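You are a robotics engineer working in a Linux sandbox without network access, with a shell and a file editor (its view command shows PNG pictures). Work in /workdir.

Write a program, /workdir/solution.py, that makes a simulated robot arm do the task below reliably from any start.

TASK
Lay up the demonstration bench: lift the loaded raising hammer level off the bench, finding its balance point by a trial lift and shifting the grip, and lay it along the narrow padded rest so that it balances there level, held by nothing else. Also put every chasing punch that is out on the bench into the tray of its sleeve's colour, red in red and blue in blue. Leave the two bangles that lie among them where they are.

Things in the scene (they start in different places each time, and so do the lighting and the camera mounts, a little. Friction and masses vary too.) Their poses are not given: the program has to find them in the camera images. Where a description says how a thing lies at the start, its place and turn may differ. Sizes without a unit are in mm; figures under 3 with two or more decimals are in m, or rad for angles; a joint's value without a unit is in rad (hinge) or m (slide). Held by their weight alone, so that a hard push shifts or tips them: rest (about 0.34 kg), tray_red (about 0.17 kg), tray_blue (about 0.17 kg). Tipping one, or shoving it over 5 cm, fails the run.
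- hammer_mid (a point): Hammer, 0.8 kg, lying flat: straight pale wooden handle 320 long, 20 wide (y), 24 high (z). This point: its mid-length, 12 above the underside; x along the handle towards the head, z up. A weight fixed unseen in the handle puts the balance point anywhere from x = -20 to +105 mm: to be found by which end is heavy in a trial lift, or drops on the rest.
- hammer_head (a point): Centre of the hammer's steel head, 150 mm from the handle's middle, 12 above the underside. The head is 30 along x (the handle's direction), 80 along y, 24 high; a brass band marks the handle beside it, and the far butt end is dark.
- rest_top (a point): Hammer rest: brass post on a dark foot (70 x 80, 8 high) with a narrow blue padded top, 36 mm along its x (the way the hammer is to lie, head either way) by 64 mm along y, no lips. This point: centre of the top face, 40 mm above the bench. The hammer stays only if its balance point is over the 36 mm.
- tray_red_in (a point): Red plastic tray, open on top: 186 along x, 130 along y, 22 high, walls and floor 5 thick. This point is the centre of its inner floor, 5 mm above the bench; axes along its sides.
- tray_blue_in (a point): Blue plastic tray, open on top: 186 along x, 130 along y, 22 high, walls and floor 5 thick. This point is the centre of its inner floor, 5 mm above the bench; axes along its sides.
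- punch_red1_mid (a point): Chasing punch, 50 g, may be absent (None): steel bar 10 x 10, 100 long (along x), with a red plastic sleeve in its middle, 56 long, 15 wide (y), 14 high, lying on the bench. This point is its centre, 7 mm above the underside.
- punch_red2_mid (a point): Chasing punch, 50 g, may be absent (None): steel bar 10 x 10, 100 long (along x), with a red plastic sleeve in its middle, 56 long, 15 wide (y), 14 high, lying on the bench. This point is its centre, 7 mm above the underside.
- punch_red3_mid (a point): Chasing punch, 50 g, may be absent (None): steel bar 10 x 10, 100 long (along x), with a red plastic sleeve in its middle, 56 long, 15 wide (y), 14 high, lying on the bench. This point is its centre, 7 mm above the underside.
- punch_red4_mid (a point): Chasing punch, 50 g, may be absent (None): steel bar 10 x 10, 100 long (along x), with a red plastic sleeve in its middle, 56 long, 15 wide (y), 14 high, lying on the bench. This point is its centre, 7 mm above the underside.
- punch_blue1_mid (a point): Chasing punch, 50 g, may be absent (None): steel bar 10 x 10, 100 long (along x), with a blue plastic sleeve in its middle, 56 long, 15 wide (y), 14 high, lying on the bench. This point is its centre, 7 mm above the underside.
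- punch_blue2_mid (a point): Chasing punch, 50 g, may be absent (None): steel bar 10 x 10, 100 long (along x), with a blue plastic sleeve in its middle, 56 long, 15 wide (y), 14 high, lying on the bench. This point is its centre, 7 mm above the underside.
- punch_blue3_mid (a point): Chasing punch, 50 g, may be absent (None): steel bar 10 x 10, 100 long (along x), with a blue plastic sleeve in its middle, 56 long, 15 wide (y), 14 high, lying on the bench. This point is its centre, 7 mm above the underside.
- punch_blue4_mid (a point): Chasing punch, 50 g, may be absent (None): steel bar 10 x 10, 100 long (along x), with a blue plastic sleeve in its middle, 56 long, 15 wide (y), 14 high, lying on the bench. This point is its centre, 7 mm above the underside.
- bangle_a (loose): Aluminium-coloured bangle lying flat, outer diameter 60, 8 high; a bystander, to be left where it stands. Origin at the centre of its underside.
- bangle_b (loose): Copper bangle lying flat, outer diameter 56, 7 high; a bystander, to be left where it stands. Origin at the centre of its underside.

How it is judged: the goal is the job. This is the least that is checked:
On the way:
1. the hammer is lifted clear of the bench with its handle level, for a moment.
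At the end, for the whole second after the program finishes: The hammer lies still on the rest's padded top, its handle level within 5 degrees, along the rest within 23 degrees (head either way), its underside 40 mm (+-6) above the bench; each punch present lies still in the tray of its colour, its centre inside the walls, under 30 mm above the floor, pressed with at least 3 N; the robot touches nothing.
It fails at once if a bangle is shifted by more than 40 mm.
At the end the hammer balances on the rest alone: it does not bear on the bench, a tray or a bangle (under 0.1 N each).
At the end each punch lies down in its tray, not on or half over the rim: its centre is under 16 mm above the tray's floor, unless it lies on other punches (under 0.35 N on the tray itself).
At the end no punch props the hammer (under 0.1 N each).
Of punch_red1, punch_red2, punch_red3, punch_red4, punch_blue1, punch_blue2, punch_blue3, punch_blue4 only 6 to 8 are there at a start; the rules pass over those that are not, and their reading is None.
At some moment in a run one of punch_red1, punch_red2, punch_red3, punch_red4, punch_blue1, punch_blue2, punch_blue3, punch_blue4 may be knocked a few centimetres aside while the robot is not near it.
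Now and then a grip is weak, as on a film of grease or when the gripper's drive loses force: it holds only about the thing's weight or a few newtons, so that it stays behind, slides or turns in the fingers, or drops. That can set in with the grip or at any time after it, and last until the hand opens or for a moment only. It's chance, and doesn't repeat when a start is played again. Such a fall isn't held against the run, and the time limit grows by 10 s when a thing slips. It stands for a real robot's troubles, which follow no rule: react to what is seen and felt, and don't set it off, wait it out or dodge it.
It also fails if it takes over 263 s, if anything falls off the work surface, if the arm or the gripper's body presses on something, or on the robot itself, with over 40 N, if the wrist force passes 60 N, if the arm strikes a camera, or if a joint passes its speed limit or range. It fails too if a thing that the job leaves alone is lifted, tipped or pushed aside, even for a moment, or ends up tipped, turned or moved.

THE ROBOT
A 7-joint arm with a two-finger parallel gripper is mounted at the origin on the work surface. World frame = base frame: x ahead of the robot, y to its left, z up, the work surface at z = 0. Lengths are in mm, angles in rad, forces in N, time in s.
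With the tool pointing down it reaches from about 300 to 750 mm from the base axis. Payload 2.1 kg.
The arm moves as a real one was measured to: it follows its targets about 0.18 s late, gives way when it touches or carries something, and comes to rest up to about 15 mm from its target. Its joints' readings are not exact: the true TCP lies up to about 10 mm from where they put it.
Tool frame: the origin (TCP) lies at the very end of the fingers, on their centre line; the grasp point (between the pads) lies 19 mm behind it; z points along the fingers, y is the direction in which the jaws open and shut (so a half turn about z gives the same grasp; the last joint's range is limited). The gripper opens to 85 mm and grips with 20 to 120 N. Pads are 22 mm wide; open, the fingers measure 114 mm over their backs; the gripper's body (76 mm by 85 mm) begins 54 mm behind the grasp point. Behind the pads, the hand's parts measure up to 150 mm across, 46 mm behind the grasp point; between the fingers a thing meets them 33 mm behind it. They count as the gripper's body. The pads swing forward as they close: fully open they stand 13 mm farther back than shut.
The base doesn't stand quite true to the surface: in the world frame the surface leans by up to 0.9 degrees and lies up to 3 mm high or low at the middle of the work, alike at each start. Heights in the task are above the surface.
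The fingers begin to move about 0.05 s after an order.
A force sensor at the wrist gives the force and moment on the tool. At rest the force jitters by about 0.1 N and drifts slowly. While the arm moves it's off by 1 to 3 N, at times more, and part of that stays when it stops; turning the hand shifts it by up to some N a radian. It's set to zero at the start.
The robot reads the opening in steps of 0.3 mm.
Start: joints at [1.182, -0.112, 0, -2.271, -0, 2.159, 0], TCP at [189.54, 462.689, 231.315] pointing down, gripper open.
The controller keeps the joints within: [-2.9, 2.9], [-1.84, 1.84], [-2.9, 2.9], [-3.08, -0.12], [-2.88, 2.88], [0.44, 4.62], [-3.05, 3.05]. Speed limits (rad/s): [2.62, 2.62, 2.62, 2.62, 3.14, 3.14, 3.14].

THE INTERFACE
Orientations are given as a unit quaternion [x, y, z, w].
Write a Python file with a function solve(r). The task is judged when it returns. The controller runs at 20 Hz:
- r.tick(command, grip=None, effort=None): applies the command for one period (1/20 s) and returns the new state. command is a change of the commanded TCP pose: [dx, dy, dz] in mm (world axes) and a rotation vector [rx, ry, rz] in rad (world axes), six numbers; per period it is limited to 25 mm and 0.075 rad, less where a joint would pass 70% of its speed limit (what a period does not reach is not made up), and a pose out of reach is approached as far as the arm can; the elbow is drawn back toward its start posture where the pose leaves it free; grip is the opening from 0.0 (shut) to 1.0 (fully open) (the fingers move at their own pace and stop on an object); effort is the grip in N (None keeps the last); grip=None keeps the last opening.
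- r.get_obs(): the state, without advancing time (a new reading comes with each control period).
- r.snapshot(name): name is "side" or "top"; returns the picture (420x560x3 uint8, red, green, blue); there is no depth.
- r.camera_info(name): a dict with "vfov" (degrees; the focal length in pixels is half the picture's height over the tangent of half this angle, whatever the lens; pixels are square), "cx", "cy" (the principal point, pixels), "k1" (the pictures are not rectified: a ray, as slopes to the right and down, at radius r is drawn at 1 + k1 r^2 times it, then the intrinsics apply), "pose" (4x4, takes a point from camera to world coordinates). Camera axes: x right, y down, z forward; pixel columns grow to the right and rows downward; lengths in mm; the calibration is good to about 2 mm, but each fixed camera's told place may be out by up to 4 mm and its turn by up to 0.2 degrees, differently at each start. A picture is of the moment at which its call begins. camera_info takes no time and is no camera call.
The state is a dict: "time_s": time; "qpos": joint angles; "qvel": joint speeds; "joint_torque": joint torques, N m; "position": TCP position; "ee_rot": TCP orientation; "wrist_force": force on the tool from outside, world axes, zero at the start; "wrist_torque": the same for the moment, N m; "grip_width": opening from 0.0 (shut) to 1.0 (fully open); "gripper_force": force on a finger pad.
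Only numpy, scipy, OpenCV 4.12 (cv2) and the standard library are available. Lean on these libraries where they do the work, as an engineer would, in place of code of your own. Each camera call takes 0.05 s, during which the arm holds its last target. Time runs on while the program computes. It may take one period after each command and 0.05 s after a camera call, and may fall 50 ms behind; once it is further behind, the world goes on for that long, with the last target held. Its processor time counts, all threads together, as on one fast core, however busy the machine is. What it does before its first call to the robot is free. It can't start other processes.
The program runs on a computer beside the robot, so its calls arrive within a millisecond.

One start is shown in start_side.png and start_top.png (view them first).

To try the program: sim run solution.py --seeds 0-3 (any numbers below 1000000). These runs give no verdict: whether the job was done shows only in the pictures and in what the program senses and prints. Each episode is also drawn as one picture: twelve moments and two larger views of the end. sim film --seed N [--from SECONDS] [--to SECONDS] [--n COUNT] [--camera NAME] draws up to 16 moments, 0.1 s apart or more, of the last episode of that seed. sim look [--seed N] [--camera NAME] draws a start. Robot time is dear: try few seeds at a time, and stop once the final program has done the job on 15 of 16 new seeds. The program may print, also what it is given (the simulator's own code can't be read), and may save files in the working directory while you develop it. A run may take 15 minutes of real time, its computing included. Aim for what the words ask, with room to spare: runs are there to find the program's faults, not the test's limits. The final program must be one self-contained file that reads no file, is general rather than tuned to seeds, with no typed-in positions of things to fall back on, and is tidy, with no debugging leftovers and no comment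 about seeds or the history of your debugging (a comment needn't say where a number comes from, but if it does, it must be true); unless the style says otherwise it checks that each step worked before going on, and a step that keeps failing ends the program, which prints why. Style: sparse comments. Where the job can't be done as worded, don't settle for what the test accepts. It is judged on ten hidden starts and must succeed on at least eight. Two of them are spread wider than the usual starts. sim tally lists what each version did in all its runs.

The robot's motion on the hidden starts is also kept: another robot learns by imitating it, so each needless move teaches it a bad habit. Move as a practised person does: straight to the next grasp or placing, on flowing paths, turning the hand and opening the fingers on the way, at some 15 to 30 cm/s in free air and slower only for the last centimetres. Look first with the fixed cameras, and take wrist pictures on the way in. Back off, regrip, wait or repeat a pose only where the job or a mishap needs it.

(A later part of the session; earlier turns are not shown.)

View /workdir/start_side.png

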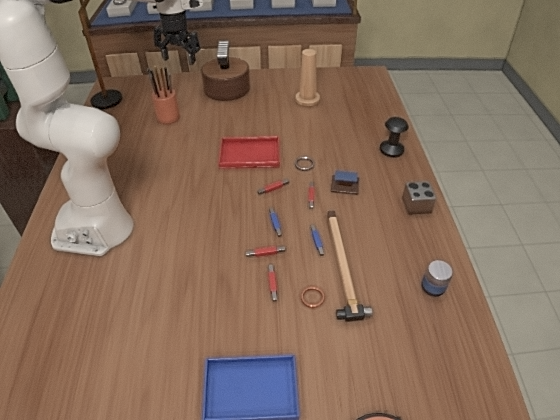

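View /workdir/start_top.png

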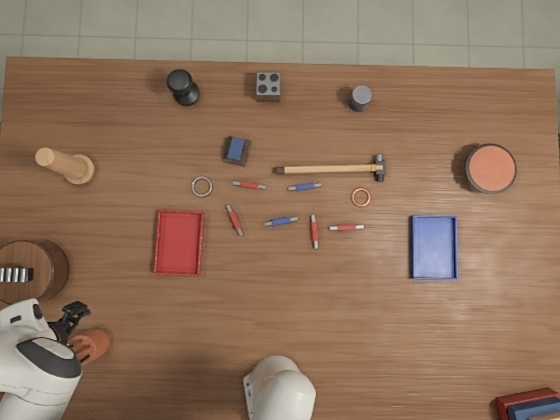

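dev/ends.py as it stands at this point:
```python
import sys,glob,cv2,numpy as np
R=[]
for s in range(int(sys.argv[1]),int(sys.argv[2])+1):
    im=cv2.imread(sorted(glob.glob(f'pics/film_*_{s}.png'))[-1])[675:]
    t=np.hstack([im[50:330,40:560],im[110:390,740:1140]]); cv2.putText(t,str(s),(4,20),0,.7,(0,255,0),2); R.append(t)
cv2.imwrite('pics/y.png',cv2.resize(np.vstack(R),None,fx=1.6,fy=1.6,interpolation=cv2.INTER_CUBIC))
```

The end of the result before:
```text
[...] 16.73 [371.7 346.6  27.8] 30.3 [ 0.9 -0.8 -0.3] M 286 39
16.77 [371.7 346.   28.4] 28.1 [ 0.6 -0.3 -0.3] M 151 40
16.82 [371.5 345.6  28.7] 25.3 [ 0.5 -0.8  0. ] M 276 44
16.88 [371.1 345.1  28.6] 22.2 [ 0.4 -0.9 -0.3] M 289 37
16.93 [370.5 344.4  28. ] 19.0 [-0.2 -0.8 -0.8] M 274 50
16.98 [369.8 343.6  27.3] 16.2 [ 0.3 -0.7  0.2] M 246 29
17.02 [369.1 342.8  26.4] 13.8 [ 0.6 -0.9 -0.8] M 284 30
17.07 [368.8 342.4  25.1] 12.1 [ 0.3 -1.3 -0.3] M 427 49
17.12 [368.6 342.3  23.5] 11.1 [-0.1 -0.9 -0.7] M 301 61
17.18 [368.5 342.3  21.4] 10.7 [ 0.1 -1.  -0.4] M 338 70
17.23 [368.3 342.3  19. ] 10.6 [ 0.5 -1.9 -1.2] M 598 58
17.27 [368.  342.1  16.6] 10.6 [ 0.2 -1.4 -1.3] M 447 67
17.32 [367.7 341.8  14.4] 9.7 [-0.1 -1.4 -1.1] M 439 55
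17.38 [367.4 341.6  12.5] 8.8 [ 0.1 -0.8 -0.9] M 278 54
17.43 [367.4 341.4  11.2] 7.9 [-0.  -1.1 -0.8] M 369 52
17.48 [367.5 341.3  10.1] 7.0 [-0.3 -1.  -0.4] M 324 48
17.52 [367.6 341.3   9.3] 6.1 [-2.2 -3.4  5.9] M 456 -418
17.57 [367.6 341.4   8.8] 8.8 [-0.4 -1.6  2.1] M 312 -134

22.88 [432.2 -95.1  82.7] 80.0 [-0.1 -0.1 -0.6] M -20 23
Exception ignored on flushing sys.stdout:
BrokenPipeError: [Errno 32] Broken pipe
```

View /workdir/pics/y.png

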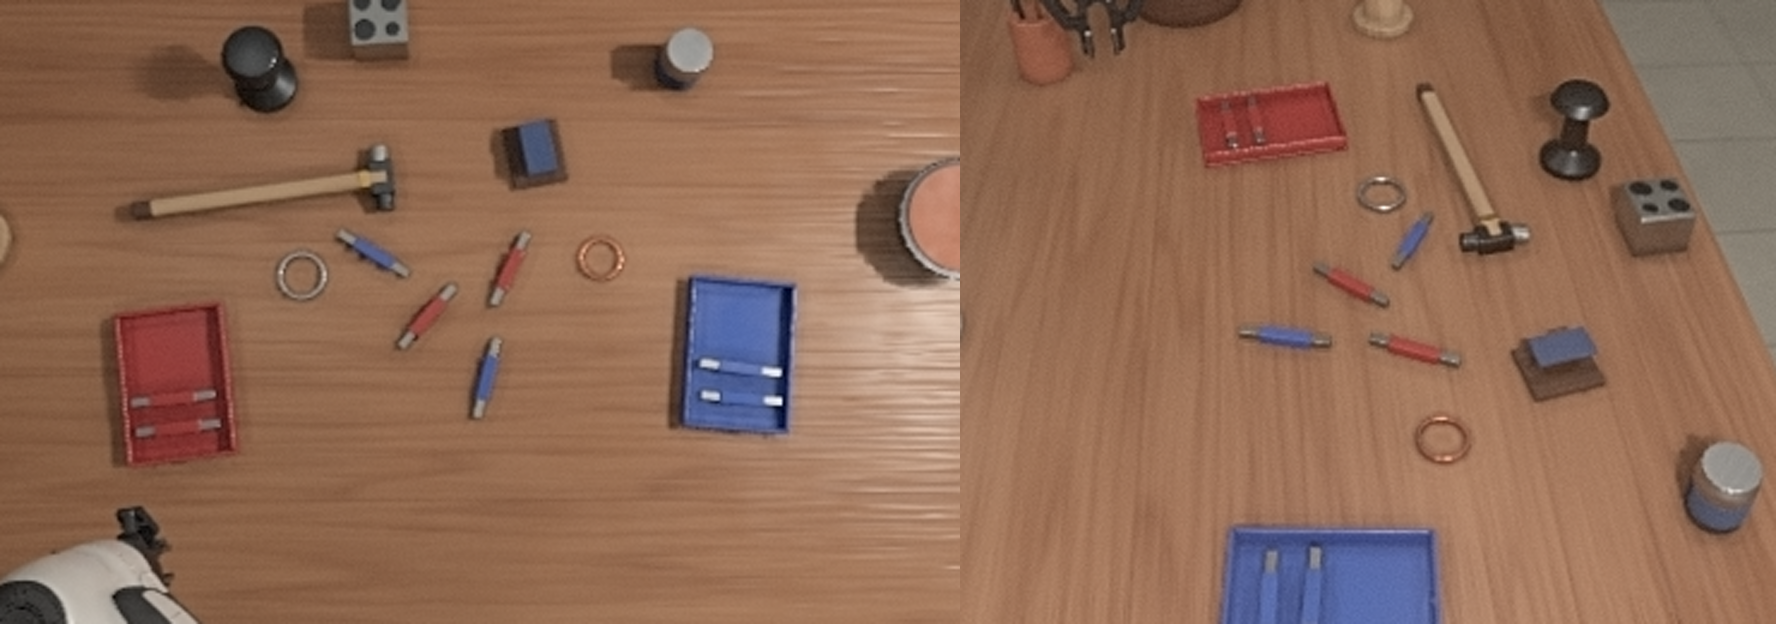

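```bash
cd /workdir; OMP_NUM_THREADS=1 python3 dev/t8.py; awk 'length>120' solution.py; md5sum solution.py; cat > dev/ends.py <<'E'
import sys,glob,cv2,numpy as np
R=[]
for s in range(int(sys.argv[1]),int(sys.argv[2])+1):
    im=cv2.imread(sorted(glob.glob(f'pics/film_*_{s}.png'))[-1])[675:]
    t=np.hstack([im[85:330,80:520],im[135:380,790:1110]]); cv2.putText(t,str(s),(4,20),0,.7,(0,255,0),2); R.append(t)
cv2.imwrite('pics/y.png',cv2.resize(np.vstack(R),None,fx=2.1,fy=2.1,interpolation=cv2.INTER_CUBIC))
E
sim run solution.py --seeds 240-243 | grep -v drawn; python3 dev/ends.py 240 243
```

View /workdir/pics/y.png

```text
n score strict ham match dyaw z room shx shy restx resty trayx trayy hamr
[[  6.     0.62   1.4    0.81   0.5    0.    12.     7.19  -5.3   -3.8  555.77  34.73 293.84 333.48   0.35]
 [  6.     0.63   1.4    0.92   0.53   0.    12.     7.57  -3.45  -3.51 569.15  48.18 296.15 343.44   0.35]
 [  7.     0.72   1.6    1.23   0.72   0.    12.    11.    -0.     0.17 655.43 163.32 370.46 414.96   0.44]
 [  8.     0.79   1.7    1.41   0.84   0.01  12.    12.     3.11   4.24 699.06 263.84 475.99 465.21   0.68]
 [  8.     0.81   1.7    1.43   0.85   0.02  12.82  12.     5.72   5.   710.05 271.01 516.98 467.18   0.79]]
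[6, 8, 8, 6, 7, 7, 6, 8, 6, 7, 8, 8, 8, 6, 8, 8, 6, 7, 8, 6, 8, 7, 6, 7, 8, 7, 8, 7, 6, 8, 8, 8, 7, 6, 8, 7, 6, 6, 6, 7, 7, 6, 7, 6, 8, 8, 8, 7, 6, 7, 6, 8, 8, 8, 8, 8, 7, 6, 7, 6, 8]
3b9006e5dd7d6ade6b93277921b244ce  solution.py
seed 240: ran (55.14 s, 0.39 s of it while the program computed)
  peaks (forces smoothed over 0.04 s; joint_speed as a share of its limit): {'wrist_N': 9.38, 'joint_speed': 0.49}
  printed:
    lifted at 42 mm: 8.2 N, balance point at 79 mm
    lifted at 79 mm: 8.1 N, balance point at 79 mm
    done
seed 241: ran (66.04 s, 0.69 s of it while the program computed)
  peaks (forces smoothed over 0.04 s; joint_speed as a share of its limit): {'wrist_N': 8.63, 'joint_speed': 0.45}
  printed:
    lifted at 42 mm: 7.6 N, balance point at 54 mm
    lifted at 54 mm: 7.5 N, balance point at 58 mm
    done
seed 242: ran (66.78 s, 0.43 s of it while the program computed)
  peaks (forces smoothed over 0.04 s; joint_speed as a share of its limit): {'wrist_N': 9.41, 'joint_speed': 0.47}
  printed:
    lifted at 42 mm: 8.2 N, balance point at 96 mm
    the hammer slipped from the fingers as they rose
    lifted at 96 mm: 7.6 N, balance point at 95 mm
    done
seed 243: ran (71.37 s, 0.42 s of it while the program computed)
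  peaks (forces smoothed over 0.04 s; joint_speed as a share of its limit): {'wrist_N': 8.48, 'joint_speed': 0.42}
  printed:
    lifted at 42 mm: 7.3 N, balance point at 25 mm
    lifted at 25 mm: 7.3 N, balance point at 23 mm
    done
4 run
```

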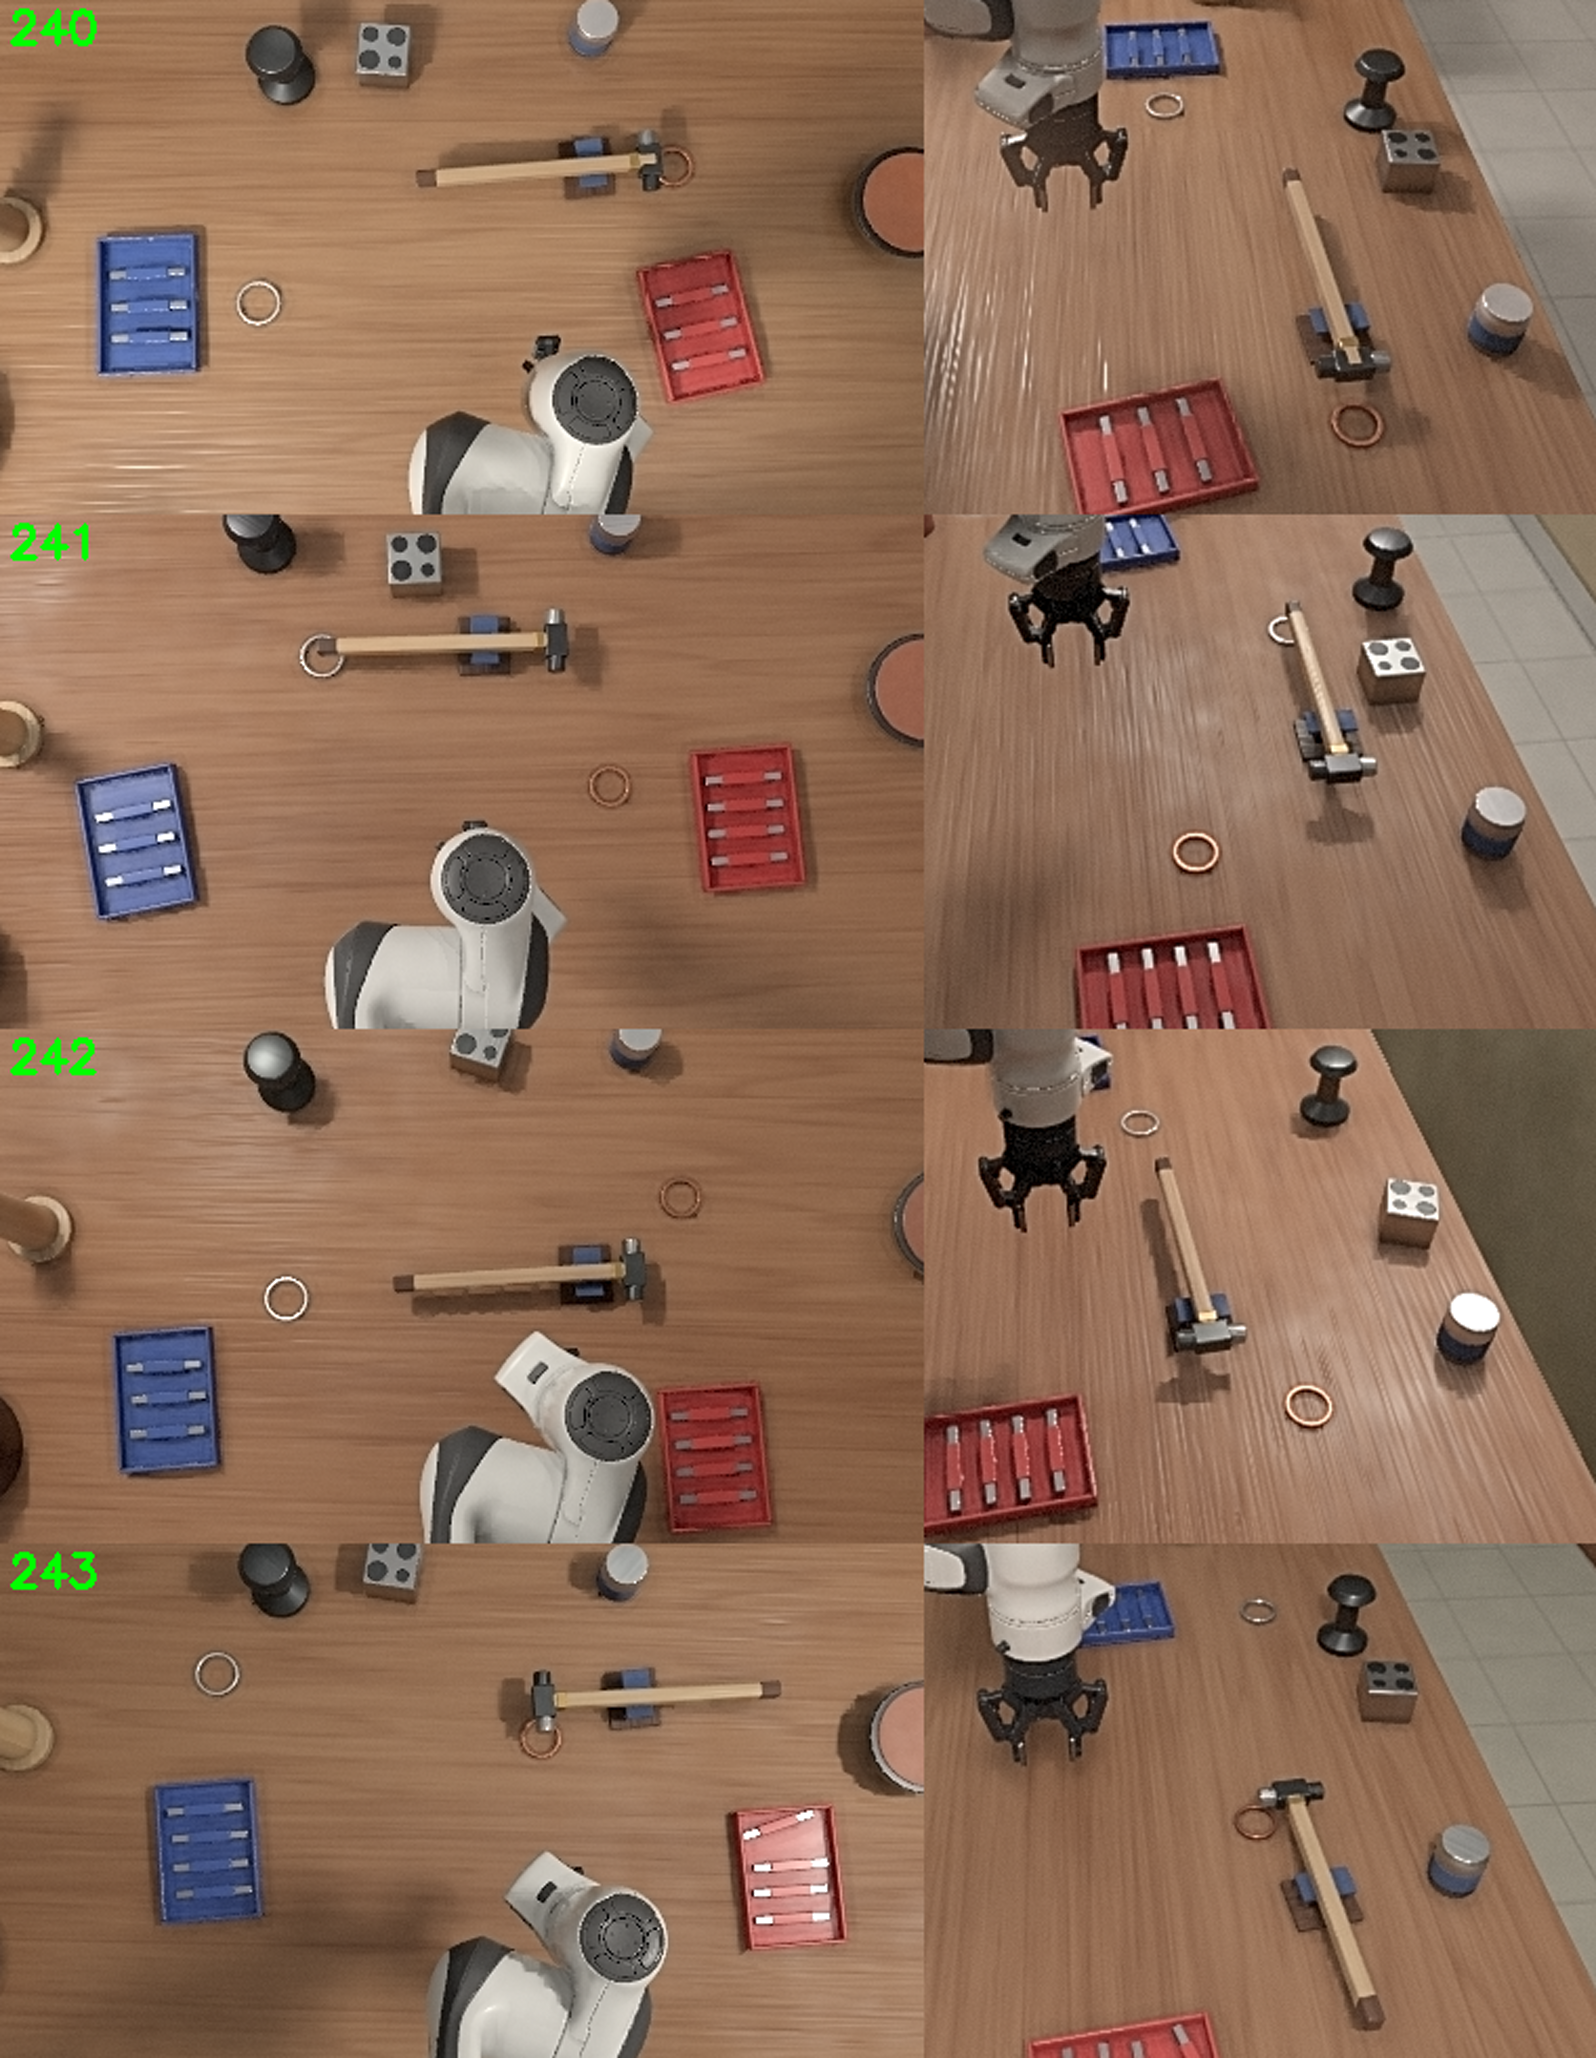

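```bash
cd /workdir; sim run solution.py --seeds 244-247 | grep -v drawn; python3 dev/ends.py 244 247
```

View /workdir/pics/y.png

```text
seed 244: ran (59.84 s, 0.49 s of it while the program computed)
  peaks (forces smoothed over 0.04 s; joint_speed as a share of its limit): {'wrist_N': 8.82, 'joint_speed': 0.53}
  printed:
    lifted at 42 mm: 8.0 N, balance point at -7 mm
    lifted at -7 mm: 7.6 N, balance point at -9 mm
    done
seed 245: ran (72.54 s, 0.49 s of it while the program computed)
  peaks (forces smoothed over 0.04 s; joint_speed as a share of its limit): {'wrist_N': 9.13, 'joint_speed': 0.54}
  printed:
    a blue punch slipped from the fingers
    lifted at 42 mm: 8.1 N, balance point at 81 mm
    the hammer slipped from the fingers as they rose
    lifted at 81 mm: 7.9 N, balance point at 79 mm
    done
seed 246: ran (64.18 s, 0.53 s of it while the program computed)
  peaks (forces smoothed over 0.04 s; joint_speed as a share of its limit): {'wrist_N': 8.9, 'joint_speed': 0.52}
  printed:
    lifted at 42 mm: 7.6 N, balance point at 11 mm
    lifted at 11 mm: 7.6 N, balance point at 8 mm
    done
seed 247: ran (64.23 s, 0.33 s of it while the program computed)
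  peaks (forces smoothed over 0.04 s; joint_speed as a share of its limit): {'wrist_N': 8.98, 'joint_speed': 0.53}
  printed:
    lifted at 42 mm: 8.0 N, balance point at -5 mm
    lifted at -5 mm: 7.7 N, balance point at -9 mm
    done
4 run
```

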